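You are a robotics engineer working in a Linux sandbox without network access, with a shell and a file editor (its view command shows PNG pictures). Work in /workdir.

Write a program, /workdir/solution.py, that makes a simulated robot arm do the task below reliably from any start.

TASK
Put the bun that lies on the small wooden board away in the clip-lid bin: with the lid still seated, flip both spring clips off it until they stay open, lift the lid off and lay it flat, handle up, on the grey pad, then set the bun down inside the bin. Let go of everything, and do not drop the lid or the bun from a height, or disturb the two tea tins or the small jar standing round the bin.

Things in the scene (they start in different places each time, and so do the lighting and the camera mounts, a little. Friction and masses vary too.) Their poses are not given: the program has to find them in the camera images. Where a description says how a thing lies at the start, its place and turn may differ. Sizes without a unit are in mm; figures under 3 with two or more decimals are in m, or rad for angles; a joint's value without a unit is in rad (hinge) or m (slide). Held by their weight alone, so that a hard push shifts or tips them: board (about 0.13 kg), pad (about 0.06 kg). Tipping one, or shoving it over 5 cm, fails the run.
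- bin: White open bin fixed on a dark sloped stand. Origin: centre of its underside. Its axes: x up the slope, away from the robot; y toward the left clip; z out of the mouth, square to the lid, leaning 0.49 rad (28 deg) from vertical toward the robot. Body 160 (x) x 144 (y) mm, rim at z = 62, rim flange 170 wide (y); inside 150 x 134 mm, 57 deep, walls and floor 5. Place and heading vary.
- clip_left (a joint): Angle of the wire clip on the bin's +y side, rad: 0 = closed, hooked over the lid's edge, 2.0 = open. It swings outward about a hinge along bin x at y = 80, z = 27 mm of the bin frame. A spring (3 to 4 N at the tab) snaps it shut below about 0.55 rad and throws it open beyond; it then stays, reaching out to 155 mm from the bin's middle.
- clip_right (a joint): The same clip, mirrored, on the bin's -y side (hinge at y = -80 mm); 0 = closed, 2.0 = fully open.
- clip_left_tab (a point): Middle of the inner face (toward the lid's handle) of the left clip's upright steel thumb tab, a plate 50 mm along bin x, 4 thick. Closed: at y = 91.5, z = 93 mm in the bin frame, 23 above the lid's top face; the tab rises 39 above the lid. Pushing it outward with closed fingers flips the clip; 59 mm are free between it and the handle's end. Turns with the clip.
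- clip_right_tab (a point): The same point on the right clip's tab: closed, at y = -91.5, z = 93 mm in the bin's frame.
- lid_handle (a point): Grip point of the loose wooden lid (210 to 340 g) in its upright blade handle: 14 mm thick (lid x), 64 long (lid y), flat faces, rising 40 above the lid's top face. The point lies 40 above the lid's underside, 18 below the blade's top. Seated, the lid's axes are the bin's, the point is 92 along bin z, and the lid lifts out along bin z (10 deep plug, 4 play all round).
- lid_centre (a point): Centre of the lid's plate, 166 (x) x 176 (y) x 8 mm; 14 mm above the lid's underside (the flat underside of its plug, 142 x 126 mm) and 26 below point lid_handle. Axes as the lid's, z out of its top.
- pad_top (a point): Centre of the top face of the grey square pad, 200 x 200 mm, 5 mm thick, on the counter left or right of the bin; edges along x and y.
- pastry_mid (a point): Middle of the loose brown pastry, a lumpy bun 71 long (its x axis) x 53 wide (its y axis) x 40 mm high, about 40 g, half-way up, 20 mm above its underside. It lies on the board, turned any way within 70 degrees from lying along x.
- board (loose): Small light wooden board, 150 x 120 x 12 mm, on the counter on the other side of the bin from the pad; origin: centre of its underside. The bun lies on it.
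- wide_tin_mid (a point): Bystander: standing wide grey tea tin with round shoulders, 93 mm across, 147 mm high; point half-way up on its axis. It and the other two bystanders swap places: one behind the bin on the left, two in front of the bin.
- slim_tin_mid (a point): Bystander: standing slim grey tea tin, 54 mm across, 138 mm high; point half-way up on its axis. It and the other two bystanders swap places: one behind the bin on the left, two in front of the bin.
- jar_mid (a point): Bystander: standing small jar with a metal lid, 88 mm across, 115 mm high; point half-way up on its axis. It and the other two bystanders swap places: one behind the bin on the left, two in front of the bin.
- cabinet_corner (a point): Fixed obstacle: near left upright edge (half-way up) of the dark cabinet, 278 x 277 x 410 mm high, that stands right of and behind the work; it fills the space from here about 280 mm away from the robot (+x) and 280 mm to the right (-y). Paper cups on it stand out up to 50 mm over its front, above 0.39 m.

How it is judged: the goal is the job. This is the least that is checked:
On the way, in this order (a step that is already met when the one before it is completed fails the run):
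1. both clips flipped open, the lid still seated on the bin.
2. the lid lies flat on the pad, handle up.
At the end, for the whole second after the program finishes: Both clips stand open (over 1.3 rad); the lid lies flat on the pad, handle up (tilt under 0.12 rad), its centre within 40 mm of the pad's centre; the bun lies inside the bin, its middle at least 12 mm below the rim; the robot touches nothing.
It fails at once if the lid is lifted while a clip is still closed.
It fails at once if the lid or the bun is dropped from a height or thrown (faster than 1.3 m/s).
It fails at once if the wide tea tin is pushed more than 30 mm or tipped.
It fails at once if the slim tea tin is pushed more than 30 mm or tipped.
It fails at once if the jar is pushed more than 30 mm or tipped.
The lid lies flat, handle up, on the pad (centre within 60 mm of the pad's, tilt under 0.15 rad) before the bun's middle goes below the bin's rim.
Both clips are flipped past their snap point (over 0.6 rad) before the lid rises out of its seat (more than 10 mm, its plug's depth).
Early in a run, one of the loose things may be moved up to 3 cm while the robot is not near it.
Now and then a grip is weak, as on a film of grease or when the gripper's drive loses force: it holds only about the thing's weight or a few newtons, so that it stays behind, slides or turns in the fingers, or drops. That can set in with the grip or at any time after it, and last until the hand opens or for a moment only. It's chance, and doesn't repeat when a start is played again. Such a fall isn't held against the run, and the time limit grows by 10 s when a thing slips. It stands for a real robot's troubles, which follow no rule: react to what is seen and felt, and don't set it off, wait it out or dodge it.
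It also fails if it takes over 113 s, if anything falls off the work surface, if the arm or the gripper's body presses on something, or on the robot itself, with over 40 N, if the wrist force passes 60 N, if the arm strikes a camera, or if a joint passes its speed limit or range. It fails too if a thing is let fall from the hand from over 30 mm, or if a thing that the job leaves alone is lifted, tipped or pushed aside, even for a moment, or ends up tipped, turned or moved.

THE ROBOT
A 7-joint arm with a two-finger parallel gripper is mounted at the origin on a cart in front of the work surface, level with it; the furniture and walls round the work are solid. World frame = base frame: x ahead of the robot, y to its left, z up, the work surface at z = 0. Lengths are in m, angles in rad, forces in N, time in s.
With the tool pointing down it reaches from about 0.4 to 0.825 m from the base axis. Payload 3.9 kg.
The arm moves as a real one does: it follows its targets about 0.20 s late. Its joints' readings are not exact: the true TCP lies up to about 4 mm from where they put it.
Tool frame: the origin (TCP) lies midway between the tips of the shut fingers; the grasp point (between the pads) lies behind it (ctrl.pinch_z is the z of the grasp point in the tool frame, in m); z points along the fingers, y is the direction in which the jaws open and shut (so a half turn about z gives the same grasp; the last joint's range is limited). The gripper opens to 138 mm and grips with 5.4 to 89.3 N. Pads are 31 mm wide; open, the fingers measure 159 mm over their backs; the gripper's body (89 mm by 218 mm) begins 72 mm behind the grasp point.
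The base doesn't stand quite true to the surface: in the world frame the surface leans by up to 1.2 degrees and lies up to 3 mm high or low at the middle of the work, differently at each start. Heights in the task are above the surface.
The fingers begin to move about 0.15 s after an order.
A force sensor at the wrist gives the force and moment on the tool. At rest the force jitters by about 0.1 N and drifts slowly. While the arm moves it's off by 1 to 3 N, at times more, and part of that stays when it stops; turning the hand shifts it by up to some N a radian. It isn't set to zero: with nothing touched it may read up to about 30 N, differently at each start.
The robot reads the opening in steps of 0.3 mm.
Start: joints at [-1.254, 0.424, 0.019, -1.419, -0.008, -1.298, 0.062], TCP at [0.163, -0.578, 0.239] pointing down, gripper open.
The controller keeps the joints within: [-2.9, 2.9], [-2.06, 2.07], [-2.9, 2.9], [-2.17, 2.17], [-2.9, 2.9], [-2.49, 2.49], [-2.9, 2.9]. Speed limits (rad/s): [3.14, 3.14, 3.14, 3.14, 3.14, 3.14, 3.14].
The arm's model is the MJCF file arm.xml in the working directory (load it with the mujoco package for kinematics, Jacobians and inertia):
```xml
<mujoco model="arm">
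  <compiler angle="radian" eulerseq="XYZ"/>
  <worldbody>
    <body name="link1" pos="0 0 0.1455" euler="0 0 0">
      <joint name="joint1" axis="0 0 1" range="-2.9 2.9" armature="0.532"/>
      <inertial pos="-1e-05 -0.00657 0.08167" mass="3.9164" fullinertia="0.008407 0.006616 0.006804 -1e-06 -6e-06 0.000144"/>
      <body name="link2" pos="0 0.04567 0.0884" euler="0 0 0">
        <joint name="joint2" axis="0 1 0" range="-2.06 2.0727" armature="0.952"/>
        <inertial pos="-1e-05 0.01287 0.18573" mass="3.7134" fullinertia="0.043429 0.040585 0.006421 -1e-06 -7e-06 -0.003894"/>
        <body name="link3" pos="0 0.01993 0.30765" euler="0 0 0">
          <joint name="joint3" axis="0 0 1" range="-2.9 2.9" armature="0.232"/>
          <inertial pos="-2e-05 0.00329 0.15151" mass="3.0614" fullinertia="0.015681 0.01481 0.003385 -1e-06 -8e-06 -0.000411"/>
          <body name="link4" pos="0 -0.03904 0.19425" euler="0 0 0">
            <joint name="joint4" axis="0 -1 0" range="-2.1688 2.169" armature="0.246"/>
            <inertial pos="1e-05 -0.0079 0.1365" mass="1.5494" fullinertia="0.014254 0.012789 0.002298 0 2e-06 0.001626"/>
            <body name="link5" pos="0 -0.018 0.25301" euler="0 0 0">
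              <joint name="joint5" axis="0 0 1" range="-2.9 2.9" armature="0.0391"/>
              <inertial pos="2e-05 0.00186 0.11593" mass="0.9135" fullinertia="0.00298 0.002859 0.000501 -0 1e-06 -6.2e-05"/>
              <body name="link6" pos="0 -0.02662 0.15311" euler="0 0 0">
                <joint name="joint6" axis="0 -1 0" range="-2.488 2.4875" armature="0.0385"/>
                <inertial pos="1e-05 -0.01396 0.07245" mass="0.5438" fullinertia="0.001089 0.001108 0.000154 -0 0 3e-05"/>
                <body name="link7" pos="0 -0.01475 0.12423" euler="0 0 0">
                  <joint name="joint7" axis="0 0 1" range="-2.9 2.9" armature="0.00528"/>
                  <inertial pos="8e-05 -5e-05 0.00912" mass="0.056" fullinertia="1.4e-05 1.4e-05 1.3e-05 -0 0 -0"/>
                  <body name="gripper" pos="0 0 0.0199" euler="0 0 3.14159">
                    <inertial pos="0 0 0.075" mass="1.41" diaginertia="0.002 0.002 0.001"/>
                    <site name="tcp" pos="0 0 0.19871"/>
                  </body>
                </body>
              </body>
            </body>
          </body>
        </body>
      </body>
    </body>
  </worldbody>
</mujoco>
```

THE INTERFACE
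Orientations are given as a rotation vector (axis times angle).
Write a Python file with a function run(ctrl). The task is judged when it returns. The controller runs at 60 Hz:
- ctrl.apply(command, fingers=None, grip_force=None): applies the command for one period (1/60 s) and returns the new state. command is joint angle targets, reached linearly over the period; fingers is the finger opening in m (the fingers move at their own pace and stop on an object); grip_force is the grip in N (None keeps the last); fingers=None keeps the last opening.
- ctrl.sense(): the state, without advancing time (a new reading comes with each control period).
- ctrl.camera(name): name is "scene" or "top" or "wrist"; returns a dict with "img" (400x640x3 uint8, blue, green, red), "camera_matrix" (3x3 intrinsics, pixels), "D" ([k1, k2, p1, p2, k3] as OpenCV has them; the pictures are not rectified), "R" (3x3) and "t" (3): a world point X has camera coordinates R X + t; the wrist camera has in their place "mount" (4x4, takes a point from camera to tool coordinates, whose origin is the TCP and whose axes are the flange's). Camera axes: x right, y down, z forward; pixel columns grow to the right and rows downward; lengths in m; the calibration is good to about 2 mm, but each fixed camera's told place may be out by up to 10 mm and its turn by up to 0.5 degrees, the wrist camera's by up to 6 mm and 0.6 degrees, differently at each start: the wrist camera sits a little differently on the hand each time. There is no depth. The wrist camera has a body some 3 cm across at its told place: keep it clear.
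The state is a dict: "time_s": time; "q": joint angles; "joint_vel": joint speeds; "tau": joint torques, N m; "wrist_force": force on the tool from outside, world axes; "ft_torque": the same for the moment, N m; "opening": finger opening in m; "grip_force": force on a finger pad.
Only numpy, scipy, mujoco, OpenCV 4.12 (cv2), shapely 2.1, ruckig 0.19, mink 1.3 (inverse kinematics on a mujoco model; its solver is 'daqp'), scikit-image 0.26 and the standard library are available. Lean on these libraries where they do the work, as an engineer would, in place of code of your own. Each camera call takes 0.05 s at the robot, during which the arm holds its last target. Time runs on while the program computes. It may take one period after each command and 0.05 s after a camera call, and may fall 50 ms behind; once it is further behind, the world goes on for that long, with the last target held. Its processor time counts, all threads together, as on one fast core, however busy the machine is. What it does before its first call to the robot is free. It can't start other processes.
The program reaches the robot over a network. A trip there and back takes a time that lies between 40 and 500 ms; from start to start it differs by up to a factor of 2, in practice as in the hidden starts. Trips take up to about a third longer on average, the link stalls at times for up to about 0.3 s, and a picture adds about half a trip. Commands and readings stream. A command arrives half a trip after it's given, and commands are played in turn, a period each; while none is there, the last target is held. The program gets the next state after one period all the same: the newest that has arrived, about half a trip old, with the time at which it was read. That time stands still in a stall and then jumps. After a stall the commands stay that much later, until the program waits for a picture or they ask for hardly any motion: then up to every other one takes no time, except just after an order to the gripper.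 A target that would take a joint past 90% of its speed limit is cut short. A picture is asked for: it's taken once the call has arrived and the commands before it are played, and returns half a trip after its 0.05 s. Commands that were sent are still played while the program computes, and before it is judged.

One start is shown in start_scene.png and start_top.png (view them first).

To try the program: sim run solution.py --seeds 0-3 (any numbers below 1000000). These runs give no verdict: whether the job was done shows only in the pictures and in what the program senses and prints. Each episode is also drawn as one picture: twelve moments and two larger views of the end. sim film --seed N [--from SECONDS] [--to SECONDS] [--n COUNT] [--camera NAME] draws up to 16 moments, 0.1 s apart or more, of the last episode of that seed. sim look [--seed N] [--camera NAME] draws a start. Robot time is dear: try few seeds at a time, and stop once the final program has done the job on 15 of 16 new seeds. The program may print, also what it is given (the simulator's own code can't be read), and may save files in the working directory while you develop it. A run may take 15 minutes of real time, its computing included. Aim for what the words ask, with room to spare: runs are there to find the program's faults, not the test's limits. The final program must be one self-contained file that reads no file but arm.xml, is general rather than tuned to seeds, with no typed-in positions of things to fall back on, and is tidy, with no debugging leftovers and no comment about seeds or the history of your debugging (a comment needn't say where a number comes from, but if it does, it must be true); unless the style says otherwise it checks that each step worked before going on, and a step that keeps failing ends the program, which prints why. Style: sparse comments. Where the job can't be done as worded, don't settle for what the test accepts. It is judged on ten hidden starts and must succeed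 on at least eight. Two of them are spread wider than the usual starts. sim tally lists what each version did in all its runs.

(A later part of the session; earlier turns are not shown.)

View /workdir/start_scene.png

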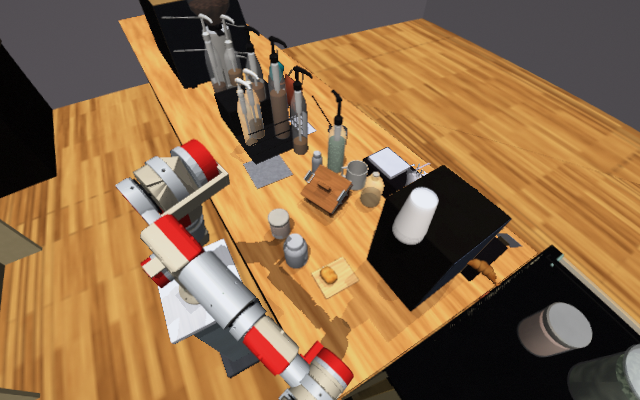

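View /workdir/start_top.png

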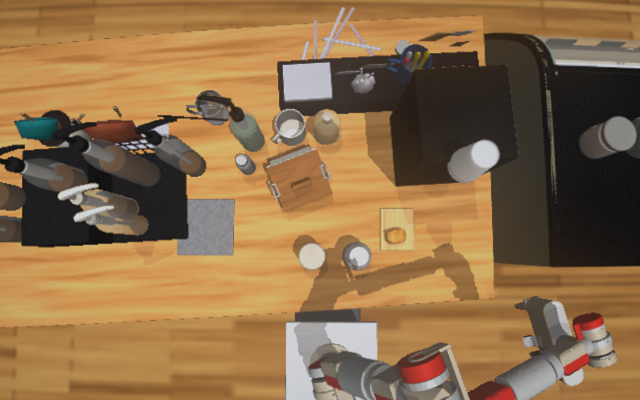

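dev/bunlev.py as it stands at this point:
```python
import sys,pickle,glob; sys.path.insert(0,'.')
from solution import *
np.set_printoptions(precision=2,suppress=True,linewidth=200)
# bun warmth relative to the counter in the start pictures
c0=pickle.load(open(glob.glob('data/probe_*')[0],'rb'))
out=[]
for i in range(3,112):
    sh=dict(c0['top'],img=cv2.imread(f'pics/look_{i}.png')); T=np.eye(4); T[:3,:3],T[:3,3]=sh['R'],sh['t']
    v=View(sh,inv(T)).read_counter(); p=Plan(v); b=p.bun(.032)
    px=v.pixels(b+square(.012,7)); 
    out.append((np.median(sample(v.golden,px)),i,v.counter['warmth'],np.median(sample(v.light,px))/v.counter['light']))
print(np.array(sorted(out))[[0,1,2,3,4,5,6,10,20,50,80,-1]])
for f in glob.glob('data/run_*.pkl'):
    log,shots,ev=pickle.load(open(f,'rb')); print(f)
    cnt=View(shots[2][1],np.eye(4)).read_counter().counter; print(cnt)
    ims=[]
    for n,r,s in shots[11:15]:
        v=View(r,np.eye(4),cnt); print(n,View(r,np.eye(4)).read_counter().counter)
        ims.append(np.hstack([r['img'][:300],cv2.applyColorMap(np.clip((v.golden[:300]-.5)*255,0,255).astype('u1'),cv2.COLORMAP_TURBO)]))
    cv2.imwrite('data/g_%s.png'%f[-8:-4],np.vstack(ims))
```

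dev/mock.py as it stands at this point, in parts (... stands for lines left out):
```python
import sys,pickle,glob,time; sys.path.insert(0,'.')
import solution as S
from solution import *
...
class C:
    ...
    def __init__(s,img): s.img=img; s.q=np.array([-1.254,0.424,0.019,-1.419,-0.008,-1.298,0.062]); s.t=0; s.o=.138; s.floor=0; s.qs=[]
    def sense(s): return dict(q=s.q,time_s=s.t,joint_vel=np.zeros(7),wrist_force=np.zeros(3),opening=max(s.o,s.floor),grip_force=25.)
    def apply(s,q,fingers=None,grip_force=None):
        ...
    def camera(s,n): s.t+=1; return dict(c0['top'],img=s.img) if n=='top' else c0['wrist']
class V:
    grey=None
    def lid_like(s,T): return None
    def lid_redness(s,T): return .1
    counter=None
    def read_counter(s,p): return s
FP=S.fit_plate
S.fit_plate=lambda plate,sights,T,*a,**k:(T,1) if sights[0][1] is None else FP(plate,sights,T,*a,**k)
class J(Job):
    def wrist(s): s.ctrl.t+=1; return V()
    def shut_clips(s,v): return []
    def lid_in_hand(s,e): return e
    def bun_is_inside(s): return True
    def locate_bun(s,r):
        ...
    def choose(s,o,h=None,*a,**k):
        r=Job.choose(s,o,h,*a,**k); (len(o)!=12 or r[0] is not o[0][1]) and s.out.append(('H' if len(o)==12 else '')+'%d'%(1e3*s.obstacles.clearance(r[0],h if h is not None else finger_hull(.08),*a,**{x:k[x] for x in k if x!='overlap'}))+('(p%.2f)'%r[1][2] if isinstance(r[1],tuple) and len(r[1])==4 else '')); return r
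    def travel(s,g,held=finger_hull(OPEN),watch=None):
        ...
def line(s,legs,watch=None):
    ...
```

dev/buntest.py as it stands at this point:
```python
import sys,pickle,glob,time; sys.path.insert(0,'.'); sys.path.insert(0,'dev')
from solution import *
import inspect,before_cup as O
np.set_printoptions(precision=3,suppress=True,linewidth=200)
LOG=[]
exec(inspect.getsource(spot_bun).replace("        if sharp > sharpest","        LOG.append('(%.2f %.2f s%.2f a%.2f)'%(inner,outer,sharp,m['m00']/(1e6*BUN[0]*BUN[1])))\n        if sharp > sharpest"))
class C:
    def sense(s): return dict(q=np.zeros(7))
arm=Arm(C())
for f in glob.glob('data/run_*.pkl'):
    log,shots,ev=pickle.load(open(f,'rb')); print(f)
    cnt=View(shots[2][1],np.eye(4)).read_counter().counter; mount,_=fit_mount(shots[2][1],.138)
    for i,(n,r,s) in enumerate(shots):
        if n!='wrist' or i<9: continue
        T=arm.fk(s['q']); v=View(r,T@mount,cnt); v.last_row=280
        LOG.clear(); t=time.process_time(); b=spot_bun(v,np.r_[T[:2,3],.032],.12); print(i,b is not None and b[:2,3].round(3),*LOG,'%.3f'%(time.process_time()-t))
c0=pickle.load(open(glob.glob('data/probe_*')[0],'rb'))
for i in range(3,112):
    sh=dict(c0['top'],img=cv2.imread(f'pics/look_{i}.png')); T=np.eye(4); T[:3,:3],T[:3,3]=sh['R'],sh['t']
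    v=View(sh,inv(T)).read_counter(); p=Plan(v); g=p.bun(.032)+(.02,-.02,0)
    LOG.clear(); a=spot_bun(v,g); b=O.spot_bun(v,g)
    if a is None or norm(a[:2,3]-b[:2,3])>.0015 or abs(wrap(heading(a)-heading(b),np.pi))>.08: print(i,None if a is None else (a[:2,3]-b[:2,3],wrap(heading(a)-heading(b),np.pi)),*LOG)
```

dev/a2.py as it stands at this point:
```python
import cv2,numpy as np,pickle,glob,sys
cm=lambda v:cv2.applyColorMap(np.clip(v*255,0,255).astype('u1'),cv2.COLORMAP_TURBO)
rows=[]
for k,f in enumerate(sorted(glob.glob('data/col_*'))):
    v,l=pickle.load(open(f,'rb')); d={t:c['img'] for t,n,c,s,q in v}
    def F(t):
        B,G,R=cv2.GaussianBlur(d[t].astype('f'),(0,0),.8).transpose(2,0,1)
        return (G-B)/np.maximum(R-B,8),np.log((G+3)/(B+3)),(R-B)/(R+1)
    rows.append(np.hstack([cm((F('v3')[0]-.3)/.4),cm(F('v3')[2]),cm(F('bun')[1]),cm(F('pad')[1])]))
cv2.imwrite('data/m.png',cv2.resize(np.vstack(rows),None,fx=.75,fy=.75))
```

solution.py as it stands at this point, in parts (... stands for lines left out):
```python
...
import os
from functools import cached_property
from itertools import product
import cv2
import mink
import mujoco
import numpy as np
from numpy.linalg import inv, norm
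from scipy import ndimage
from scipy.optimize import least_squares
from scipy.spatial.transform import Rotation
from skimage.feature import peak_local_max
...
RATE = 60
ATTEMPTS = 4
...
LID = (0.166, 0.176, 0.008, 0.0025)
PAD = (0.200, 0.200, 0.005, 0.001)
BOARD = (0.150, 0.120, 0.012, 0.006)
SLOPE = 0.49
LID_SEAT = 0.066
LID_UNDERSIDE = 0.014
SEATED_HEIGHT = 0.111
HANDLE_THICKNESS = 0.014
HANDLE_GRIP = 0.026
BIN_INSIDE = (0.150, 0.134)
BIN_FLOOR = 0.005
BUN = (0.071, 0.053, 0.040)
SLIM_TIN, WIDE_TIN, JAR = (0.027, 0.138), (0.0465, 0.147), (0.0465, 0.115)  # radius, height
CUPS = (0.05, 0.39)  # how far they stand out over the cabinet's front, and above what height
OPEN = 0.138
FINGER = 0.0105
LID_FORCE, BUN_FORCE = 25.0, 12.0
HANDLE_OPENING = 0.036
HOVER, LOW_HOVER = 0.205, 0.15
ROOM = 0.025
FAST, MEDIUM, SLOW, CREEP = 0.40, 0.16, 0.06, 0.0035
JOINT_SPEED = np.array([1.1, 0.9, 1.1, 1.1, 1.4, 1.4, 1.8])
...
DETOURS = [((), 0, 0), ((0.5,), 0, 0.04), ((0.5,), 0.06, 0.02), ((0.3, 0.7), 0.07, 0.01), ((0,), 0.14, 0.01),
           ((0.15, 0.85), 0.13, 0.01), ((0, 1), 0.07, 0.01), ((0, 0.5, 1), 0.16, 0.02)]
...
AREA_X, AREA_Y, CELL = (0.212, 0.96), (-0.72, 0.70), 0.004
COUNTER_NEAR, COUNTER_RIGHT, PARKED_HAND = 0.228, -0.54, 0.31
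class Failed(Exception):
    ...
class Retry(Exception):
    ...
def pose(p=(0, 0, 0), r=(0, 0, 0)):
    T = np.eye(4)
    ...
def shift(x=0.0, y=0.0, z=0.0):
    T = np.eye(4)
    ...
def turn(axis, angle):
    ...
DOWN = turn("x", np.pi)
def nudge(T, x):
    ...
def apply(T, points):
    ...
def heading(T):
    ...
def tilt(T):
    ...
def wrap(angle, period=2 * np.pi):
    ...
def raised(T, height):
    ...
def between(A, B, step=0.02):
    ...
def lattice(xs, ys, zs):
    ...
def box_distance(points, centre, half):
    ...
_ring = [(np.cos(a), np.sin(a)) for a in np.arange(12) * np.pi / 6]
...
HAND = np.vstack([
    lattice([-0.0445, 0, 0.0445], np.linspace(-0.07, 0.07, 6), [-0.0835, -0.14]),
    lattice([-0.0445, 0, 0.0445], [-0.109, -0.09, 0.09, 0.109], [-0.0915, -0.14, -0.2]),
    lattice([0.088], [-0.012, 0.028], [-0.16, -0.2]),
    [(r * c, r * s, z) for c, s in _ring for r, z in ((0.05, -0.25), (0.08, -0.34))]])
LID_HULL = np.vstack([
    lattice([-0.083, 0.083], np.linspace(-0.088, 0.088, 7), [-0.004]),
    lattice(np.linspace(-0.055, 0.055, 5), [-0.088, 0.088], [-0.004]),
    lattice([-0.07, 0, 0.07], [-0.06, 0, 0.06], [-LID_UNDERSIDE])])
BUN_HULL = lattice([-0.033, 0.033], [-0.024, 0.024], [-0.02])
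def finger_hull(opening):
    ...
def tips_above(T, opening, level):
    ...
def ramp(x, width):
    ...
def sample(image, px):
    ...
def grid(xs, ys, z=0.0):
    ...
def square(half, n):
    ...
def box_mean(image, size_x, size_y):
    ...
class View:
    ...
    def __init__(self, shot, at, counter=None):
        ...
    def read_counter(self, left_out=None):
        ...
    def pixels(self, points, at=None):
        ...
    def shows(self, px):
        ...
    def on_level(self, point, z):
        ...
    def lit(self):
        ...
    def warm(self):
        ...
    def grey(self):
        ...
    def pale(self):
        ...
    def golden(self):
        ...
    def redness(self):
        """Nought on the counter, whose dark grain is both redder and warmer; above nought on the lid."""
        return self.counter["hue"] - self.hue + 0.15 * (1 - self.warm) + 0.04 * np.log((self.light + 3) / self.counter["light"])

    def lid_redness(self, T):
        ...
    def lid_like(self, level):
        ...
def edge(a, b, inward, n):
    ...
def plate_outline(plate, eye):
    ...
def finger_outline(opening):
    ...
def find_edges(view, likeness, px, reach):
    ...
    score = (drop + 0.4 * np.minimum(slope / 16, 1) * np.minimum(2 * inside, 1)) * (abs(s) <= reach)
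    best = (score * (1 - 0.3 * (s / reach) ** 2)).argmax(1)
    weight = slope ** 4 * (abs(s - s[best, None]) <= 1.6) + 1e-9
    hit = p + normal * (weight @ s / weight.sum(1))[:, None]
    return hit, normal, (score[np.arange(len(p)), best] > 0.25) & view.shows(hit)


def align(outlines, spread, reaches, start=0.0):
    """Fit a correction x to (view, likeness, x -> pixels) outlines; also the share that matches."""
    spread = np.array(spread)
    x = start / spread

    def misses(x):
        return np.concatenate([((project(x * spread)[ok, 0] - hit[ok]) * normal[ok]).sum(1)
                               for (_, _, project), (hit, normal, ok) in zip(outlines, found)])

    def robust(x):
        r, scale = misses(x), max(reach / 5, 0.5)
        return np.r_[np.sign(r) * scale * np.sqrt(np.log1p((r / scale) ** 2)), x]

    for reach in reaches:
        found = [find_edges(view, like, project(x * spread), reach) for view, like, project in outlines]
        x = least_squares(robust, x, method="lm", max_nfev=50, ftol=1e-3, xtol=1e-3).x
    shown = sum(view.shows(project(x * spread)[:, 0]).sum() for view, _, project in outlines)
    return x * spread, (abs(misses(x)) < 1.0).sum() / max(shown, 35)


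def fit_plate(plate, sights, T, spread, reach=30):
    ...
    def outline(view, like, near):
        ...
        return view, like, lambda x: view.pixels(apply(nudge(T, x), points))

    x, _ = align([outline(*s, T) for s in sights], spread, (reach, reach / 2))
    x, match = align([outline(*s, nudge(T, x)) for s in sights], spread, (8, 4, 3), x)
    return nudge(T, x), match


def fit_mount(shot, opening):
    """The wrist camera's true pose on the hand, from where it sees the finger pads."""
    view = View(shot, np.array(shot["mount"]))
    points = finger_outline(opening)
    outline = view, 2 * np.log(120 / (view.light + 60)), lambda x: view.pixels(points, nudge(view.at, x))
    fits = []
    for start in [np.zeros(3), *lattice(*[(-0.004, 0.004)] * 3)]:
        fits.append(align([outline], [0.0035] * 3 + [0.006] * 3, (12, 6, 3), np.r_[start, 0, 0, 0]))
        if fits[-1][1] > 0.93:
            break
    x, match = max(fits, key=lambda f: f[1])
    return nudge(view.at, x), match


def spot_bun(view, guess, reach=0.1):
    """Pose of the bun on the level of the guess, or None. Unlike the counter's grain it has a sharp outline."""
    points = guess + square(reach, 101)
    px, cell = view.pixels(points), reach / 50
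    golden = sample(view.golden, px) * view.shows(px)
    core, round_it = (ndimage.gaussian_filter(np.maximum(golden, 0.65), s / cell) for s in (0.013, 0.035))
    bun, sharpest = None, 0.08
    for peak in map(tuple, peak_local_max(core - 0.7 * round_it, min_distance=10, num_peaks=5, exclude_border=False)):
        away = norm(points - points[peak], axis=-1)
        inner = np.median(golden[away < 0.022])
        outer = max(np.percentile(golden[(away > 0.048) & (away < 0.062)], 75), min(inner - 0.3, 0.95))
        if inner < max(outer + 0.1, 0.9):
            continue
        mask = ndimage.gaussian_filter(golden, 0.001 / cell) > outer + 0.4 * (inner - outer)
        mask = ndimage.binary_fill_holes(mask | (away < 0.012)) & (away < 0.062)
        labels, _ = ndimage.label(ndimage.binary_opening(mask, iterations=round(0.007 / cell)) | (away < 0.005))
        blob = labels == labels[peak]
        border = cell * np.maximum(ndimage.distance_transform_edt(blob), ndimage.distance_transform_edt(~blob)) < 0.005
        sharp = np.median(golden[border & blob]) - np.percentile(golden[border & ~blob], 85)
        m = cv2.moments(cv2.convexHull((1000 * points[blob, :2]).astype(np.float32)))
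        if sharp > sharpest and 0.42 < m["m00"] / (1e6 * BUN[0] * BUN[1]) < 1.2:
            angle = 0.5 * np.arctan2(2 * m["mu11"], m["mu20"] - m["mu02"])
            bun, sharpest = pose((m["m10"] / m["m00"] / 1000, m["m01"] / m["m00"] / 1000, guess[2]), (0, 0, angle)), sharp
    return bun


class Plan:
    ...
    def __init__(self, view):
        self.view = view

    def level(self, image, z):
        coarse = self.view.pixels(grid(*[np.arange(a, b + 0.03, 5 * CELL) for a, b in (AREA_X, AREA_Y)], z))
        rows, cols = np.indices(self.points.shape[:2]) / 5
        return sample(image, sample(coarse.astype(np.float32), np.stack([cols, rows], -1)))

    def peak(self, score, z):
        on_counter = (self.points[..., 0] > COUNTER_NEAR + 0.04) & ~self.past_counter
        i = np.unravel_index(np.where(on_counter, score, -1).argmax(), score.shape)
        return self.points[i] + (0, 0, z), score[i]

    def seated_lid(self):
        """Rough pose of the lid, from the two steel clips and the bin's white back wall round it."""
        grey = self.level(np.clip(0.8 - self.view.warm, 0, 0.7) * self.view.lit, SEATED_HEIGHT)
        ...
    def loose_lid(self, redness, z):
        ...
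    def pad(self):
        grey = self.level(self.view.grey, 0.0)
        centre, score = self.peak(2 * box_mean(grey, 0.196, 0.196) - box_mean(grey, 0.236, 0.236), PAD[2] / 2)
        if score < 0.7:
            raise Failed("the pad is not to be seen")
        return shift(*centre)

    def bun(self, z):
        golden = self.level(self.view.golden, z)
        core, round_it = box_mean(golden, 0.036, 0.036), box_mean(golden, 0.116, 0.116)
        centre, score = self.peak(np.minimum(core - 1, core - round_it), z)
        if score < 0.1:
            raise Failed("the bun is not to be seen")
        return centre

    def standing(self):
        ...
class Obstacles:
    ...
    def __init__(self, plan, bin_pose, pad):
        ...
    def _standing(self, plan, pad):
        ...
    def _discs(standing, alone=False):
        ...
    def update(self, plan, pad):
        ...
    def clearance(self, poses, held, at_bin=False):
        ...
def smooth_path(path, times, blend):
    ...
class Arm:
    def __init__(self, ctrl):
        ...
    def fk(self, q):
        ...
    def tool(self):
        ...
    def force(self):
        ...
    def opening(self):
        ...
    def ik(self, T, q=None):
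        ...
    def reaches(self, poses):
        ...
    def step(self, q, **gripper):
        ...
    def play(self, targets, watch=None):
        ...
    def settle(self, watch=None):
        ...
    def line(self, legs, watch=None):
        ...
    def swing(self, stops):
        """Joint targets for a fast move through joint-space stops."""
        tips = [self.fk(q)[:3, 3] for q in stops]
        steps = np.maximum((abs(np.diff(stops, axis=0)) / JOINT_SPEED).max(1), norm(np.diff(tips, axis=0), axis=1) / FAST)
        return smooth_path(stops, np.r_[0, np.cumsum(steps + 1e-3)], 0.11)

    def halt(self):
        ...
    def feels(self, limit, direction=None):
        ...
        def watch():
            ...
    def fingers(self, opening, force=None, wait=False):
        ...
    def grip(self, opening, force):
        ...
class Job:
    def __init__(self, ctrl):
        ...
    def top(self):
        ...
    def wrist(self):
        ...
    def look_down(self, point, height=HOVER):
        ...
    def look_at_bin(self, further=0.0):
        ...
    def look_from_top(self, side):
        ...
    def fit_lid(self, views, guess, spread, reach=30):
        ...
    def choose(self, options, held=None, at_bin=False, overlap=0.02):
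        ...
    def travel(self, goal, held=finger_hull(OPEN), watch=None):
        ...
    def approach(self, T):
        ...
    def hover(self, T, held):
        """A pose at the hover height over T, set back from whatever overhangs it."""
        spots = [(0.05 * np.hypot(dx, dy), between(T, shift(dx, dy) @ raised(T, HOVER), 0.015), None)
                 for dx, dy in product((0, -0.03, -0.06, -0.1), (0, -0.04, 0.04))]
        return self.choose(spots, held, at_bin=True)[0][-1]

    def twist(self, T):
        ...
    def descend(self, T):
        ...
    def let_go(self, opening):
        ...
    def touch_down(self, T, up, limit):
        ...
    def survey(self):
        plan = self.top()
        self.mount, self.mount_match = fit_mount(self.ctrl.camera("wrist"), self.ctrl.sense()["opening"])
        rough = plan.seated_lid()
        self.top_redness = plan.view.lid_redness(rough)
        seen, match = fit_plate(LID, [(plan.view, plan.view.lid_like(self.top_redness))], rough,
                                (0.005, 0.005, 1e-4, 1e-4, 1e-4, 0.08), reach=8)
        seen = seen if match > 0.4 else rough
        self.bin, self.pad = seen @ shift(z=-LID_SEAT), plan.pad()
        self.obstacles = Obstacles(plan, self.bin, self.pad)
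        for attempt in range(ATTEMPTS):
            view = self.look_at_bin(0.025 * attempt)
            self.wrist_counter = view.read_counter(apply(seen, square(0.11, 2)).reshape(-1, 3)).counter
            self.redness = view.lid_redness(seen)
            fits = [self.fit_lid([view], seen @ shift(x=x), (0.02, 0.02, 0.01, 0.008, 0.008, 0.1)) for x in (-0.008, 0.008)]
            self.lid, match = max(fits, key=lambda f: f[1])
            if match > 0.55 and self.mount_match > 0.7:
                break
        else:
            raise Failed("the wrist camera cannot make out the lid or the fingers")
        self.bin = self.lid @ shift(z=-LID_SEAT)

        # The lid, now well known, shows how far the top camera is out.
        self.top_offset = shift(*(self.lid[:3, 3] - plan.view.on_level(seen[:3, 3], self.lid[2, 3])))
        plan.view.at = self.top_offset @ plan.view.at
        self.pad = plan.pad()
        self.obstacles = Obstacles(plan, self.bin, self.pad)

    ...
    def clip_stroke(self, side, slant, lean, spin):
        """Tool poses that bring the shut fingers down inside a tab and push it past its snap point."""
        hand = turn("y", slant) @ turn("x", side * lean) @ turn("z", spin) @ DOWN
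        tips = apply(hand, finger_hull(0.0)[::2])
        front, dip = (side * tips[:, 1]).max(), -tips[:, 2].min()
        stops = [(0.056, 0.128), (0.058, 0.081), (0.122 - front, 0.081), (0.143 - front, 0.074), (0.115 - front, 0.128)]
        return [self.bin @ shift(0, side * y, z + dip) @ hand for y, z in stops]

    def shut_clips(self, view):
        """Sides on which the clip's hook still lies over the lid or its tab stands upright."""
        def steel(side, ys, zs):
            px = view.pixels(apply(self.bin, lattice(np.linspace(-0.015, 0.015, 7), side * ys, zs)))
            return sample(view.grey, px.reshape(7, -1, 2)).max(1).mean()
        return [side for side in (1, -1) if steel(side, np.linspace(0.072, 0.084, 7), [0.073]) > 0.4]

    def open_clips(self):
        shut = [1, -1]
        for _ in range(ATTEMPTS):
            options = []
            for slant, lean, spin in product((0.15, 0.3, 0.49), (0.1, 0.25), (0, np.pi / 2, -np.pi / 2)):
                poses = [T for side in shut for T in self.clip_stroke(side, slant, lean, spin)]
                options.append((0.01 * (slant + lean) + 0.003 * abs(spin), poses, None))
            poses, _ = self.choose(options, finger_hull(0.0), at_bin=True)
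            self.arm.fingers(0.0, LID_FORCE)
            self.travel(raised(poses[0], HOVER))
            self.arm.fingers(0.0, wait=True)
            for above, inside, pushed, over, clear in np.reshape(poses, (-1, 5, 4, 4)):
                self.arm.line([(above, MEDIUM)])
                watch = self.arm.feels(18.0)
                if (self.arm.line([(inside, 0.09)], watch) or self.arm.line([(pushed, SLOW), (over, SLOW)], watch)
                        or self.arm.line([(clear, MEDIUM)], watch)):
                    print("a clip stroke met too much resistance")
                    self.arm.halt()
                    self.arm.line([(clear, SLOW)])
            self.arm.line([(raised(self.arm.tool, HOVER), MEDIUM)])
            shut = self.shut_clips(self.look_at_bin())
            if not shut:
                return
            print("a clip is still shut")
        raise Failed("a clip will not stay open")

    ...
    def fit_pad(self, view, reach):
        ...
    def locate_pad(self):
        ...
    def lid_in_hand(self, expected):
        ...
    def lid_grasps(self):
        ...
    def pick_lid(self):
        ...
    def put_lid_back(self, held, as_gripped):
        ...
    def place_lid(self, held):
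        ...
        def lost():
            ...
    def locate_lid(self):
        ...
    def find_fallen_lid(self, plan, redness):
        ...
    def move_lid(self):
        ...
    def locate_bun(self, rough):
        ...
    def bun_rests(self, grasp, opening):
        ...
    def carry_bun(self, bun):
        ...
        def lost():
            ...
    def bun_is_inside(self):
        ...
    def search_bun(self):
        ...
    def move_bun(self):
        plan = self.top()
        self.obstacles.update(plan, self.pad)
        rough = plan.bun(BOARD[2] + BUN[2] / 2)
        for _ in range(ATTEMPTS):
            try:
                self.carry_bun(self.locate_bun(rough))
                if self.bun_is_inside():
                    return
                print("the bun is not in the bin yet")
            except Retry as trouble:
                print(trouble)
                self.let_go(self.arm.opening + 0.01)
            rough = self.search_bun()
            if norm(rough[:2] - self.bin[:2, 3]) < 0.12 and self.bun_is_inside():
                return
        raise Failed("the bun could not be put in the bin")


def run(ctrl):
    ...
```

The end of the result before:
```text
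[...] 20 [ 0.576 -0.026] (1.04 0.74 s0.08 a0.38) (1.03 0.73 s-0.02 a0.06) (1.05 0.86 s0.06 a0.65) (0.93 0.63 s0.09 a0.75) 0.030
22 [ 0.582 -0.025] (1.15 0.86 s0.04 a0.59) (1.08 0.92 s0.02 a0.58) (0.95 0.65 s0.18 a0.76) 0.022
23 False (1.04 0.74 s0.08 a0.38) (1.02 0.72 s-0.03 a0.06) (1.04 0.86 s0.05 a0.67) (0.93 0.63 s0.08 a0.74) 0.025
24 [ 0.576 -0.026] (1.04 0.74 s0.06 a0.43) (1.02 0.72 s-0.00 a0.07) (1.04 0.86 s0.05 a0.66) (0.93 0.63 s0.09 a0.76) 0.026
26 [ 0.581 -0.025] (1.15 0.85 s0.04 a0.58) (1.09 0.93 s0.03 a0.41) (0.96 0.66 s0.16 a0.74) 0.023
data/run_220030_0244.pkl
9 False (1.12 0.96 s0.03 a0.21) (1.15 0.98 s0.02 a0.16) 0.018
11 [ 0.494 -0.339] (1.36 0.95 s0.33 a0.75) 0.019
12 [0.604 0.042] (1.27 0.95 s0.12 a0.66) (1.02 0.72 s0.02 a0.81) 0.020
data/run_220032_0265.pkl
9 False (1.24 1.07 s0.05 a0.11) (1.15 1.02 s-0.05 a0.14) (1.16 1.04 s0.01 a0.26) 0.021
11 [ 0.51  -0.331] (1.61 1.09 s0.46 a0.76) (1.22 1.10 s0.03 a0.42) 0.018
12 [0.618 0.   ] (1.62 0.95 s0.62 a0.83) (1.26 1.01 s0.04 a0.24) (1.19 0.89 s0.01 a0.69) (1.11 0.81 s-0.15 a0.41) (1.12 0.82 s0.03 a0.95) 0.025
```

```bash
cd /workdir && cat > dev/bunlev.py <<'E'
import sys,pickle,glob; sys.path.insert(0,'.')
from solution import *
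np.set_printoptions(precision=2,suppress=True,linewidth=200)
c0=pickle.load(open(glob.glob('data/probe_*')[0],'rb'))
out=[]
shots=[dict(c0['top'],img=cv2.imread(f'pics/look_{i}.png')) for i in range(3,112)]
for f in glob.glob('data/run_*.pkl'): shots.append(pickle.load(open(f,'rb'))[1][10][1])
for i,sh in enumerate(shots):
    T=np.eye(4); T[:3,:3],T[:3,3]=sh['R'],sh['t']
    v=View(sh,inv(T)).read_counter(); p=Plan(v)
    golden=p.level(v.golden,.032); core, r = box_mean(golden, 0.036, 0.036), box_mean(golden, 0.116, 0.116)
    pale=box_mean(p.level(v.pale,.012),.116,.116)
    s0=np.minimum(core-1,core-r); row=[i+3]; b0=None
    for s in (s0,s0+.3*pale,np.minimum(core-.85,core-r)):
        b,s1=p.peak(s,0); b0=b if b0 is None else b0
        _,s2=p.peak(np.where(norm(p.points-b,axis=-1)>.09,s,-1),0); row+=[s1,s2,s1-s2,norm(b-b0)]
    out.append(row)
out=np.array(out)
for k in (3,7,11): print(out[np.argsort(out[:,k])[:6]],'\n')
print(out.max(0))
E
python dev/bunlev.py
```

```text
[[22.    0.24  0.19  0.05  0.    0.45  0.22  0.23  0.    0.39  0.28  0.11  0.  ]
 [24.    0.24  0.18  0.06  0.    0.44  0.25  0.19  0.    0.39  0.27  0.12  0.  ]
 [11.    0.26  0.19  0.07  0.    0.44  0.24  0.2   0.01  0.4   0.24  0.16  0.  ]
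 [71.    0.28  0.2   0.08  0.    0.47  0.26  0.21  0.    0.43  0.25  0.18  0.  ]
 [21.    0.21  0.12  0.08  0.    0.35  0.17  0.18  0.    0.34  0.26  0.08  0.  ]
 [59.    0.27  0.17  0.09  0.    0.4   0.23  0.17  0.    0.38  0.22  0.16  0.  ]] 

[[59.    0.27  0.17  0.09  0.    0.4   0.23  0.17  0.    0.38  0.22  0.16  0.  ]
 [21.    0.21  0.12  0.08  0.    0.35  0.17  0.18  0.    0.34  0.26  0.08  0.  ]
 [24.    0.24  0.18  0.06  0.    0.44  0.25  0.19  0.    0.39  0.27  0.12  0.  ]
 [11.    0.26  0.19  0.07  0.    0.44  0.24  0.2   0.01  0.4   0.24  0.16  0.  ]
 [88.    0.31  0.19  0.11  0.    0.46  0.26  0.2   0.02  0.43  0.27  0.16  0.  ]
 [71.    0.28  0.2   0.08  0.    0.47  0.26  0.21  0.    0.43  0.25  0.18  0.  ]] 

[[21.    0.21  0.12  0.08  0.    0.35  0.17  0.18  0.    0.34  0.26  0.08  0.  ]
 [72.    0.16  0.06  0.1   0.    0.36  0.08  0.28  0.    0.31  0.21  0.1   0.  ]
 [57.    0.21  0.11  0.1   0.    0.44  0.16  0.28  0.    0.36  0.25  0.11  0.  ]
 [22.    0.24  0.19  0.05  0.    0.45  0.22  0.23  0.    0.39  0.28  0.11  0.  ]
 [24.    0.24  0.18  0.06  0.    0.44  0.25  0.19  0.    0.39  0.27  0.12  0.  ]
 [63.    0.25  0.11  0.14  0.    0.46  0.13  0.33  0.    0.4   0.26  0.14  0.  ]] 

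[114.     0.35   0.21   0.25   0.     0.58   0.27   0.43   0.02   0.5    0.3    0.25   0.01]
```

```bash
cd /workdir && python - <<'E'
exec(open('dev/ed.py').read())
sub("""        centre, score = self.peak(np.minimum(core - 1, core - round_it), z)
""","""        on_board = box_mean(self.level(self.view.pale, BOARD[2]), 0.116, 0.116)
        centre, score = self.peak(np.minimum(core - 1, core - round_it) + 0.3 * on_board, z)
""")
sub("""                self.let_go(self.arm.opening + 0.01)
            rough = self.search_bun()
            if norm(rough[:2] - self.bin[:2, 3]) < 0.12 and self.bun_is_inside():
                return
""","""                self.let_go(self.arm.opening + 0.01)
                if norm(self.arm.tool[:2, 3] - self.bin[:2, 3]) < 0.17 and self.bun_is_inside():
                    return
            rough = self.search_bun()
""")
rep("    def shut_clips(self, view):","    def open_clips",'''    def shut_clips(self, view):
        """Sides on which the clip's steel hook still lies over the lid."""
        def steel(side):
            hook = lattice(np.linspace(-0.015, 0.015, 7), side * np.linspace(0.072, 0.084, 7), [0.073])
            return sample(view.grey, view.pixels(apply(self.bin, hook)).reshape(7, 7, 2)).max(1).mean()
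        return [side for side in (1, -1) if steel(side) > 0.4]

''')
sub('''        return self.counter["hue"] - self.hue + 0.15 * (1 - self.warm) + 0.04 * np.log((self.light + 3) / self.counter["light"])
''','''        brighter = np.log((self.light + 3) / self.counter["light"])
        return self.counter["hue"] - self.hue + 0.15 * (1 - self.warm) + 0.04 * brighter
''')
sub('''            angle = 0.5 * np.arctan2(2 * m["mu11"], m["mu20"] - m["mu02"])
            bun, sharpest = pose((m["m10"] / m["m00"] / 1000, m["m01"] / m["m00"] / 1000, guess[2]), (0, 0, angle)), sharp
''','''            centre = m["m10"] / m["m00"] / 1000, m["m01"] / m["m00"] / 1000, guess[2]
            angle = 0.5 * np.arctan2(2 * m["mu11"], m["mu20"] - m["mu02"])
            bun, sharpest = pose(centre, (0, 0, angle)), sharp
''')
sub('''        steps = np.maximum((abs(np.diff(stops, axis=0)) / JOINT_SPEED).max(1), norm(np.diff(tips, axis=0), axis=1) / FAST)
''','''        steps = np.maximum((abs(np.diff(stops, axis=0)) / JOINT_SPEED).max(1),
                           norm(np.diff(tips, axis=0), axis=1) / FAST)
''')
sub('''            fits = [self.fit_lid([view], seen @ shift(x=x), (0.02, 0.02, 0.01, 0.008, 0.008, 0.1)) for x in (-0.008, 0.008)]
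''','''            fits = [self.fit_lid([view], seen @ shift(x=x), (0.02, 0.02, 0.01, 0.008, 0.008, 0.1))
                    for x in (-0.008, 0.008)]
''')
save()
E
awk 'length>120{print FILENAME": "FNR": "length}' solution.py; python -m pyflakes solution.py 2>&1 | head; python - <<'E'
import re,ast
s=open('/workdir/solution.py').read()
names=set(re.findall(r'def (\w+)',s))|set(re.findall(r'\b[A-Z][A-Z_]{2,}\b',s))
print([n for n in names if len(re.findall(r'\b'+n+r'\b',s))<2])
E
grep -n "fit_lid(\|fit_plate(" solution.py
```

```text
['INTER_LINEAR', 'run', 'MORPH_TOPHAT', 'MORPH_OPEN']
315:def fit_plate(plate, sights, T, spread, reach=30):
698:    def fit_lid(self, views, guess, spread, reach=30):
699:        return fit_plate(LID, [(view, view.lid_like(self.redness)) for view in views], guess, spread, reach)
786:        seen, match = fit_plate(LID, [(plan.view, plan.view.lid_like(self.top_redness))], rough,
795:            fits = [self.fit_lid([view], seen @ shift(x=x), (0.02, 0.02, 0.01, 0.008, 0.008, 0.1))
856:        pad, match = fit_plate(PAD, [(view, view.grey)], self.pad, (0.03, 0.03, 0.01, 0.01, 0.01, 0.05), reach)
875:        lid, match = self.fit_lid([view], tool @ expected, (0.002, 0.006, 0.012, 0.12, 0.02, 0.02), reach=40)
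896:        lid, match = self.fit_lid([self.wrist()], self.lid, (0.004, 0.004, 0.003, 0.01, 0.01, 0.02), reach=14)
962:        lid, match = self.fit_lid([view], self.lid, (0.02, 0.02, 0.02, 0.15, 0.15, 0.2))
983:        fits = [self.fit_lid([view], T, (0.03, 0.03, 0.04, 0.4, 0.4, 0.2), reach=45) for T in guesses]
1013:        board, match = fit_plate(BOARD, [(view, view.pale)], shift(*centre[:2], BOARD[2] / 2),
```

```bash
cd /workdir && python - <<'E'
exec(open('dev/ed.py').read())
rep("def align(","def fit_mount",'''def align(view, likeness, project, spread, reaches, start=0.0):
    """Fit the correction x for which project(x), an outline in pixels, lies on edges; also the share that does."""
    spread = np.array(spread)
    x = start / spread

    def misses(x):
        return ((project(x * spread)[found, 0] - hit[found]) * normal[found]).sum(1)

    def robust(x):
        r, scale = misses(x), max(reach / 5, 0.5)
        return np.r_[np.sign(r) * scale * np.sqrt(np.log1p((r / scale) ** 2)), x]

    for reach in reaches:
        hit, normal, found = find_edges(view, likeness, project(x * spread), reach)
        x = least_squares(robust, x, method="lm", max_nfev=50, ftol=1e-3, xtol=1e-3).x
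    shown = view.shows(project(x * spread)[:, 0]).sum()
    return x * spread, (abs(misses(x)) < 1.0).sum() / max(shown, 35)


def fit_plate(plate, view, likeness, T, spread, reach=30):
    """Pose of a plate near T, and the share of its outline that matches."""
    def outline(near):
        points = plate_outline(plate, (inv(near) @ view.at)[:3, 3])
        return lambda x: view.pixels(apply(nudge(T, x), points))

    x, _ = align(view, likeness, outline(T), spread, (reach, reach / 2))
    x, match = align(view, likeness, outline(nudge(T, x)), spread, (8, 4, 3), x)
    return nudge(T, x), match


''')
sub('''    points = finger_outline(opening)
    outline = view, 2 * np.log(120 / (view.light + 60)), lambda x: view.pixels(points, nudge(view.at, x))
''','''    points, dark = finger_outline(opening), 2 * np.log(120 / (view.light + 60))
''')
sub('''align([outline], [0.0035] * 3 + [0.006] * 3, (12, 6, 3), np.r_[start, 0, 0, 0]))''','''align(view, dark, lambda x: view.pixels(points, nudge(view.at, x)),
                          [0.0035] * 3 + [0.006] * 3, (12, 6, 3), np.r_[start, 0, 0, 0]))''')
sub("def fit_lid(self, views,","def fit_lid(self, view,")
sub("[(view, view.lid_like(self.redness)) for view in views]","view, view.lid_like(self.redness)")
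sub("[(plan.view, plan.view.lid_like(self.top_redness))]","plan.view, plan.view.lid_like(self.top_redness)")
sub("fit_lid([view],","fit_lid(view,")
sub("fit_lid([self.wrist()],","fit_lid(self.wrist(),")
sub("[(view, view.grey)]","view, view.grey")
sub("[(view, view.pale)]","view, view.pale")
sub("product((0, -0.03, -0.06, -0.1), (0, -0.04, 0.04))]\n        return self.choose(spots, held, at_bin=True)","product((0, -0.03, -0.06, -0.1, 0.03), (0, -0.04, 0.04))]\n        return self.choose(spots, held, at_bin=True, overlap=np.inf)")
save()
s=open('dev/mock.py').read()
s=s.replace("lambda plate,sights,T,*a,**k:(T,1) if sights[0][1] is None else FP(plate,sights,T,*a,**k)","lambda plate,v,l,T,*a,**k:(T,1) if l is None else FP(plate,v,l,T,*a,**k)").replace("len(o)!=12","len(o)!=15").replace("len(o)==12","len(o)==15")
open('dev/mock.py','w').write(s)
E
for d in 0 0.03 -0.03; do python dev/mock.py $d > data/mock$d.txt 2>&1 & done; wait; for d in 0 0.03 -0.03; do echo == $d; wc -l data/mock$d.txt; grep -E ' [TLH]?-[0-9]+ |!!!' data/mock$d.txt | cut -c1-220; done
```

```text
== 0
109 data/mock0.txt
27 lid [0.517 0.053] 0.17 pad [0.376 0.4  ] 3 119 45 119 38 29(p0.00) 30 38 133 | trav 29 t 47 cpu 0.8 q3 0.55 q7 1.54 v 1.40 !!!! AssertionError('nobun')
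108 lid [0.599 0.115] 0.21 pad [0.42  0.464] 3 120 83 120 21 30(p0.00) -14 T-13 L8 L8 L8 H16 L8 27 64 58 29 | trav -13 t 66 cpu 0.9 q3 0.02 q7 2.43 v 1.80 
== 0.03
109 data/mock0.03.txt
27 lid [0.547 0.053] 0.17 pad [0.408 0.4  ] 3 119 45 119 38 31(p0.00) 38 38 129 | trav 25 t 46 cpu 0.9 q3 0.20 q7 1.55 v 1.40 !!!! AssertionError('nobun')
108 lid [0.629 0.115] 0.21 pad [0.452 0.464] 3 120 83 120 42 30(p0.00) -14 T-13 L8 L8 L8 H16 L8 24 65 57 29 | trav -13 t 65 cpu 1.0 q3 0.02 q7 2.39 v 1.80 
== -0.03
109 data/mock-0.03.txt
12 lid [ 0.577 -0.016] -0.24 pad [0.428 0.348] 3 120 T-18 35 120 78 56(p0.00) 85 78 39 38 H26 28 H26 | trav -18 t 65 cpu 1.1 q3 0.33 q7 2.37 v 1.80 
13 lid [0.447 0.098] -0.29 pad [ 0.312 -0.292] 3 120 T-5 17 120 143 85(p0.00) 56 143 79 73 23 | trav -5 t 65 cpu 1.1 q3 0.55 q7 2.33 v 1.80 
22 lid [ 0.518 -0.019] -0.34 pad [ 0.36  -0.324] 3 120 T-21 83 120 90 46(p0.00) 41 90 131 86 29 | trav -21 t 65 cpu 1.1 q3 0.45 q7 0.95 v 1.80 
23 lid [0.532 0.014] 0.12 pad [0.38  0.384] 3 118 T-13 39 118 26 30(p0.00) 26 26 77 79 24 | trav -13 t 64 cpu 1.0 q3 0.53 q7 1.61 v 1.50 
27 lid [0.487 0.053] 0.17 pad [0.348 0.4  ] 3 119 T10 45 119 38 50(p0.08) 30 38 130 | trav 10 t 47 cpu 0.9 q3 0.62 q7 1.55 v 1.40 !!!! AssertionError('nobun')
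30 lid [ 0.453 -0.025] -0.06 pad [0.296 0.288] 3 119 T-6 47 119 151 57(p0.16) 66 151 59 59 23 | trav -6 t 64 cpu 1.4 q3 0.63 q7 1.45 v 1.58 
34 lid [0.571 0.063] -0.19 pad [0.412 0.38 ] 3 118 T-4 83 118 68 35(p0.00) 29 68 25 34 H26 25 H26 | trav -4 t 65 cpu 1.1 q3 0.16 q7 2.64 v 1.80 
38 lid [0.563 0.079] 0.13 pad [0.396 0.388] 3 118 T-10 68 118 27 21(p0.00) 48 27 33 49 29 | trav -10 t 64 cpu 1.1 q3 0.04 q7 2.41 v 1.80 
42 lid [0.519 0.077] 0.26 pad [0.34  0.408] 3 120 T-13 72 120 30 27(p0.00) 27 30 69 76 29 | trav -13 t 65 cpu 1.1 q3 0.26 q7 1.38 v 1.80 
43 lid [0.457 0.004] 0.12 pad [0.288 0.352] 3 119 T-21 22 119 123 65(p0.08) 72 123 138 94 23 | trav -21 t 64 cpu 1.4 q3 0.45 q7 1.54 v 1.80 
50 lid [0.539 0.096] 0.07 pad [ 0.404 -0.236] 3 119 T-16 62 119 57 30(p0.00) 36 57 37 43 27 | trav -16 t 65 cpu 1.2 q3 0.43 q7 2.03 v 1.80 
51 lid [0.504 0.011] 0.37 pad [0.344 0.32 ] 3 119 T-5 27 119 102 29(p0.00) 48 102 106 94 22 | trav -5 t 64 cpu 1.0 q3 0.56 q7 2.41 v 1.79 
63 lid [0.484 0.104] -0.16 pad [0.352 0.396] 3 119 T-5 13 119 35 29(p0.00) 26 35 161 59 24 | trav -5 t 63 cpu 1.3 q3 0.53 q7 1.02 v 1.80 
65 lid [ 0.484 -0.003] -0.15 pad [ 0.32 -0.32] 3 120 T-3 65 120 133 54(p0.16) 98 133 110 44 23 | trav -3 t 63 cpu 1.5 q3 0.49 q7 1.65 v 1.71 
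69 lid [0.453 0.052] 0.06 pad [ 0.32 -0.26] 3 119 T-21 77 119 123 63(p0.16) 81 123 102 86 23 | trav -21 t 65 cpu 1.4 q3 0.62 q7 2.39 v 1.80 
74 lid [0.525 0.053] 0.38 pad [0.4   0.436] 3 118 T-5 27 118 56 27(p0.00) 27 56 78 84 28 | trav -5 t 64 cpu 0.9 q3 0.09 q7 1.36 v 1.80 
76 lid [0.588 0.012] 0.12 pad [0.484 0.36 ] 3 102 T-5 42 104 70 64(p0.00) 46 70 50 27 H23 30 H23 | trav -5 t 66 cpu 1.0 q3 0.02 q7 1.81 v 1.80 
79 lid [ 0.606 -0.044] 0.26 pad [0.476 0.276] 3 56 T-9 16 55 150 84(p0.00) 62 150 36 40 34 | trav -9 t 64 cpu 0.9 q3 0.02 q7 2.36 v 1.80 
80 lid [0.434 0.02 ] -0.38 pad [0.948 0.12 ] 3 118 T-21 45 T10 42 | trav -21 t 18 cpu 0.5 q3 0.25 q7 0.90 v 1.10 !!!! Failed('no pose for the hand is both free and within reach')
81 lid [0.486 0.089] 0.09 pad [ 0.32  -0.184] 3 119 T-13 74 119 133 32(p0.08) 67 133 23 14 H24 23 H24 | trav -13 t 65 cpu 1.1 q3 0.57 q7 2.46 v 1.80 
85 lid [0.57  0.157] 0.28 pad [ 0.396 -0.192] 3 120 T-21 61 120 50 20(p0.00) 29 50 38 33 21 | trav -21 t 65 cpu 1.3 q3 0.02 q7 1.95 v 1.80 
89 lid [0.428 0.014] 0.13 pad [ 0.308 -0.312] 3 114 T-13 77 114 143 72(p0.16) 58 143 146 94 23 | trav -13 t 66 cpu 1.6 q3 0.57 q7 2.59 v 1.80 
98 lid [0.557 0.047] 0.38 pad [0.392 0.416] 3 119 T-10 32 119 22 21(p0.00) 22 22 75 43 34 | trav -10 t 64 cpu 1.0 q3 0.29 q7 1.51 v 1.40 
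100 lid [ 0.565 -0.016] 0.34 pad [ 0.404 -0.336] 3 76 T-3 29 73 62 64(p0.00) 36 62 102 94 25 | trav -3 t 66 cpu 1.0 q3 0.02 q7 2.54 v 1.80 
102 lid [0.552 0.01 ] 0.04 pad [ 0.392 -0.288] 3 118 T-13 24 118 65 26(p0.00) 40 65 79 84 29 | trav -13 t 64 cpu 1.1 q3 0.17 q7 2.16 v 1.80 
104 lid [0.433 0.03 ] 0.30 pad [0.312 0.396] 3 119 T-5 71 119 69 71(p0.08) 36 69 154 39 23 | trav -5 t 64 cpu 1.5 q3 0.54 q7 1.85 v 1.80 
107 lid [0.555 0.032] -0.05 pad [ 0.352 -0.216] 3 120 T-20 43 120 98 76(p0.00) 73 98 63 65 29 | trav -20 t 63 cpu 1.0 q3 0.36 q7 1.41 v 1.40 
108 lid [0.569 0.115] 0.21 pad [0.392 0.464] 3 120 83 120 42 30(p0.00) -14 T-13 L8 L8 L8 H16 L8 24 65 57 29 | trav -13 t 65 cpu 1.0 q3 0.02 q7 2.47 v 1.80 
110 lid [0.459 0.07 ] -0.14 pad [ 0.308 -0.276] 3 118 T-22 53 118 142 15(p0.08) 31 142 67 76 23 | trav -22 t 65 cpu 1.5 q3 0.58 q7 0.98 v 1.78
```

```bash
cd /workdir && python - <<'E'
exec(open('dev/ed.py').read())
sub('''    def peak(self, score, z):
        on_counter = (self.points[..., 0] > COUNTER_NEAR + 0.04) & ~self.past_counter
''','''    def peak(self, score, z, margin=0.04):
        on_counter = (self.points[..., 0] > COUNTER_NEAR + margin) & ~self.past_counter
''')
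sub('''        centre, score = self.peak(2 * box_mean(grey, 0.196, 0.196) - box_mean(grey, 0.236, 0.236), PAD[2] / 2)
''','''        alone = 2 * box_mean(grey, 0.196, 0.196) - box_mean(grey, 0.236, 0.236)
        centre, score = self.peak(alone, PAD[2] / 2, margin=0.0)
''')
save()
E
cat > dev/b27.py <<'E'
import sys,pickle,glob; sys.path.insert(0,'.')
from solution import *
import inspect
np.set_printoptions(precision=3,suppress=True,linewidth=200)
LOG=[]
exec(inspect.getsource(spot_bun).replace("        if sharp > sharpest","        LOG.append('(%.2f %.2f s%.2f a%.2f)'%(inner,outer,sharp,m['m00']/(1e6*BUN[0]*BUN[1])))\n        if sharp > sharpest"))
c0=pickle.load(open(glob.glob('data/probe_*')[0],'rb'))
sh=dict(c0['top'],img=cv2.imread('pics/look_27.png')); T=np.eye(4); T[:3,:3],T[:3,3]=sh['R'],sh['t']
v=View(sh,inv(T)).read_counter(); g=Plan(v).bun(.032); print(g,spot_bun(v,g),LOG)
px=v.pixels(g+square(.1,400))
cv2.imwrite('data/m.png',np.hstack([sample(v.img,px).astype('u1'),cv2.applyColorMap(np.clip((sample(v.golden,px)-.5)*255,0,255).astype('u1'),cv2.COLORMAP_TURBO)])[::-1])
E
python dev/b27.py
```

View /workdir/data/m.png

```text
[ 0.376 -0.208  0.032] [[ 0.698  0.716  0.     0.372]
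 [-0.716  0.698  0.    -0.207]
 [ 0.     0.     1.     0.032]
 [ 0.     0.     0.     1.   ]] ['(1.27 0.95 s0.08 a0.50)']
```

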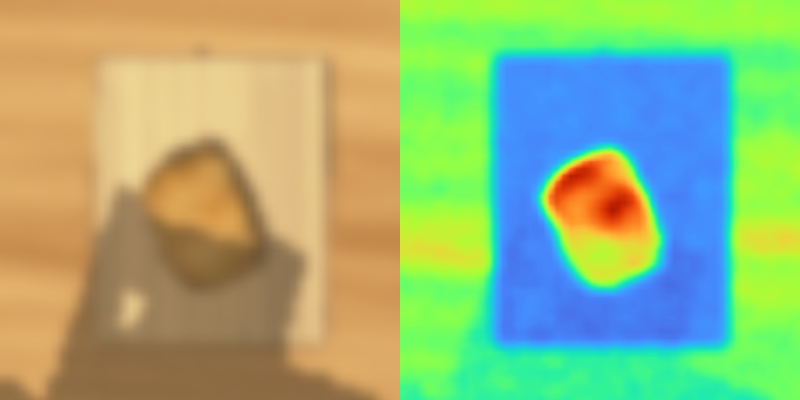

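```bash
cd /workdir && python - <<'E'
exec(open('dev/ed.py').read())
rep("    bun, sharpest = None, 0.08","        labels, _ = ndimage.label(ndimage.binary_opening(mask",'''    peaks = peak_local_max(core - 0.7 * round_it, min_distance=10, num_peaks=4, exclude_border=False)
    smooth, bun, sharpest = ndimage.gaussian_filter(golden, 0.001 / cell), None, 0.09
    for peak, share in product(map(tuple, peaks), np.linspace(0, 1, 4)):
        away = norm(points - points[peak], axis=-1)
        mask = smooth > (1 - share) * 0.87 + share * max(np.median(golden[away < 0.022]) - 0.15, 0.8)
        mask = ndimage.binary_fill_holes(mask | (away < 0.012)) & (away < 0.062)
''')
sub("0.42 < m[","0.5 < m[")
save()
s=open('dev/buntest.py').read()
s=s.replace("LOG.append('(%.2f %.2f s%.2f a%.2f)'%(inner,outer,sharp,","sharp>.06 and LOG.append('(%.1f s%.2f a%.2f)'%(share,sharp,")
open('dev/buntest.py','w').write(s)
E
sed -n '/^def spot_bun/,/^class Plan/p' solution.py; python dev/buntest.py | cut -c1-220
```

```text
def spot_bun(view, guess, reach=0.1):
    """Pose of the bun on the level of the guess, or None. Unlike the counter's grain it has a sharp outline."""
    points = guess + square(reach, 101)
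    px, cell = view.pixels(points), reach / 50
    golden = sample(view.golden, px) * view.shows(px)
    core, round_it = (ndimage.gaussian_filter(np.maximum(golden, 0.65), s / cell) for s in (0.013, 0.035))
    peaks = peak_local_max(core - 0.7 * round_it, min_distance=10, num_peaks=4, exclude_border=False)
    smooth, bun, sharpest = ndimage.gaussian_filter(golden, 0.001 / cell), None, 0.09
    for peak, share in product(map(tuple, peaks), np.linspace(0, 1, 4)):
        away = norm(points - points[peak], axis=-1)
        mask = smooth > (1 - share) * 0.87 + share * max(np.median(golden[away < 0.022]) - 0.15, 0.8)
        mask = ndimage.binary_fill_holes(mask | (away < 0.012)) & (away < 0.062)
        labels, _ = ndimage.label(ndimage.binary_opening(mask, iterations=round(0.007 / cell)) | (away < 0.005))
        blob = labels == labels[peak]
        border = cell * np.maximum(ndimage.distance_transform_edt(blob), ndimage.distance_transform_edt(~blob)) < 0.005
        sharp = np.median(golden[border & blob]) - np.percentile(golden[border & ~blob], 85)
        m = cv2.moments(cv2.convexHull((1000 * points[blob, :2]).astype(np.float32)))
        if sharp > sharpest and 0.5 < m["m00"] / (1e6 * BUN[0] * BUN[1]) < 1.2:
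            centre = m["m10"] / m["m00"] / 1000, m["m01"] / m["m00"] / 1000, guess[2]
            angle = 0.5 * np.arctan2(2 * m["mu11"], m["mu20"] - m["mu02"])
            bun, sharpest = pose(centre, (0, 0, angle)), sharp
    return bun


class Plan:
data/run_220095_0369.pkl
9 False (1.0 s0.07 a0.31) 0.047
11 [ 0.507 -0.383] (0.3 s0.53 a0.81) (0.7 s0.40 a0.79) (1.0 s0.17 a0.74) (1.0 s0.07 a0.54) 0.048
12 [ 0.581 -0.025] (0.0 s0.08 a0.68) (0.3 s0.09 a0.69) (0.7 s0.11 a0.71) (1.0 s0.15 a0.73) 0.049
13 [ 0.576 -0.025] (1.0 s0.06 a0.49) (0.0 s0.10 a0.70) (0.3 s0.10 a0.70) (0.7 s0.10 a0.69) (1.0 s0.11 a0.68) 0.049
14 False 0.049
15 False (0.0 s0.28 a0.40) (0.3 s0.29 a0.38) (0.7 s0.22 a0.35) (1.0 s0.22 a0.33) 0.049
16 False (0.0 s0.27 a0.40) (0.3 s0.32 a0.39) (0.7 s0.25 a0.37) (1.0 s0.22 a0.33) 0.048
18 [ 0.581 -0.025] (0.0 s0.07 a0.68) (0.3 s0.09 a0.70) (0.7 s0.12 a0.71) (1.0 s0.13 a0.72) 0.049
19 False (0.0 s0.08 a0.38) (0.3 s0.08 a0.38) (0.7 s0.08 a0.38) (1.0 s0.08 a0.38) 0.047
20 False (0.0 s0.08 a0.38) (0.3 s0.08 a0.38) (0.7 s0.08 a0.38) (1.0 s0.08 a0.37) 0.047
22 [ 0.581 -0.024] (0.0 s0.07 a0.70) (0.3 s0.10 a0.70) (0.7 s0.12 a0.71) (1.0 s0.14 a0.72) 0.048
23 False (0.0 s0.08 a0.38) (0.3 s0.09 a0.37) (0.7 s0.09 a0.37) (1.0 s0.09 a0.37) 0.048
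24 False (0.0 s0.06 a0.43) 0.049
26 [ 0.581 -0.025] (0.0 s0.08 a0.69) (0.3 s0.10 a0.70) (0.7 s0.12 a0.70) (1.0 s0.14 a0.72) 0.047
data/run_220030_0244.pkl
9 False (0.0 s0.09 a0.88) (0.7 s0.07 a0.43) (1.0 s0.06 a0.21) 0.050
11 [ 0.494 -0.338] (0.3 s0.46 a0.78) (0.7 s0.34 a0.75) (1.0 s0.19 a0.72) 0.051
12 [0.605 0.041] (0.0 s0.27 a0.79) (0.3 s0.19 a0.75) (0.7 s0.15 a0.69) (1.0 s0.08 a0.62) 0.048
data/run_220032_0265.pkl
9 False (0.7 s0.08 a0.23) (0.3 s0.06 a0.81) (0.7 s0.07 a0.70) (1.0 s0.07 a0.62) 0.055
11 [ 0.51  -0.331] (0.3 s0.70 a0.80) (0.7 s0.47 a0.76) (1.0 s0.12 a0.44) 0.054
12 [0.618 0.   ] (0.0 s1.09 a0.87) (0.3 s0.79 a0.84) (0.7 s0.58 a0.82) (1.0 s0.17 a0.75) (0.7 s0.07 a0.61) 0.058
27 (array([-0.004,  0.001]), np.float64(0.3787376017690123)) (0.0 s0.17 a0.76) (0.3 s0.15 a0.69) (0.7 s0.11 a0.61) (1.0 s0.09 a0.40)
53 (array([-0.   ,  0.001]), np.float64(0.08005616640668878)) (0.0 s0.20 a0.80) (0.3 s0.19 a0.74) (0.7 s0.16 a0.69) (1.0 s0.12 a0.63)
```

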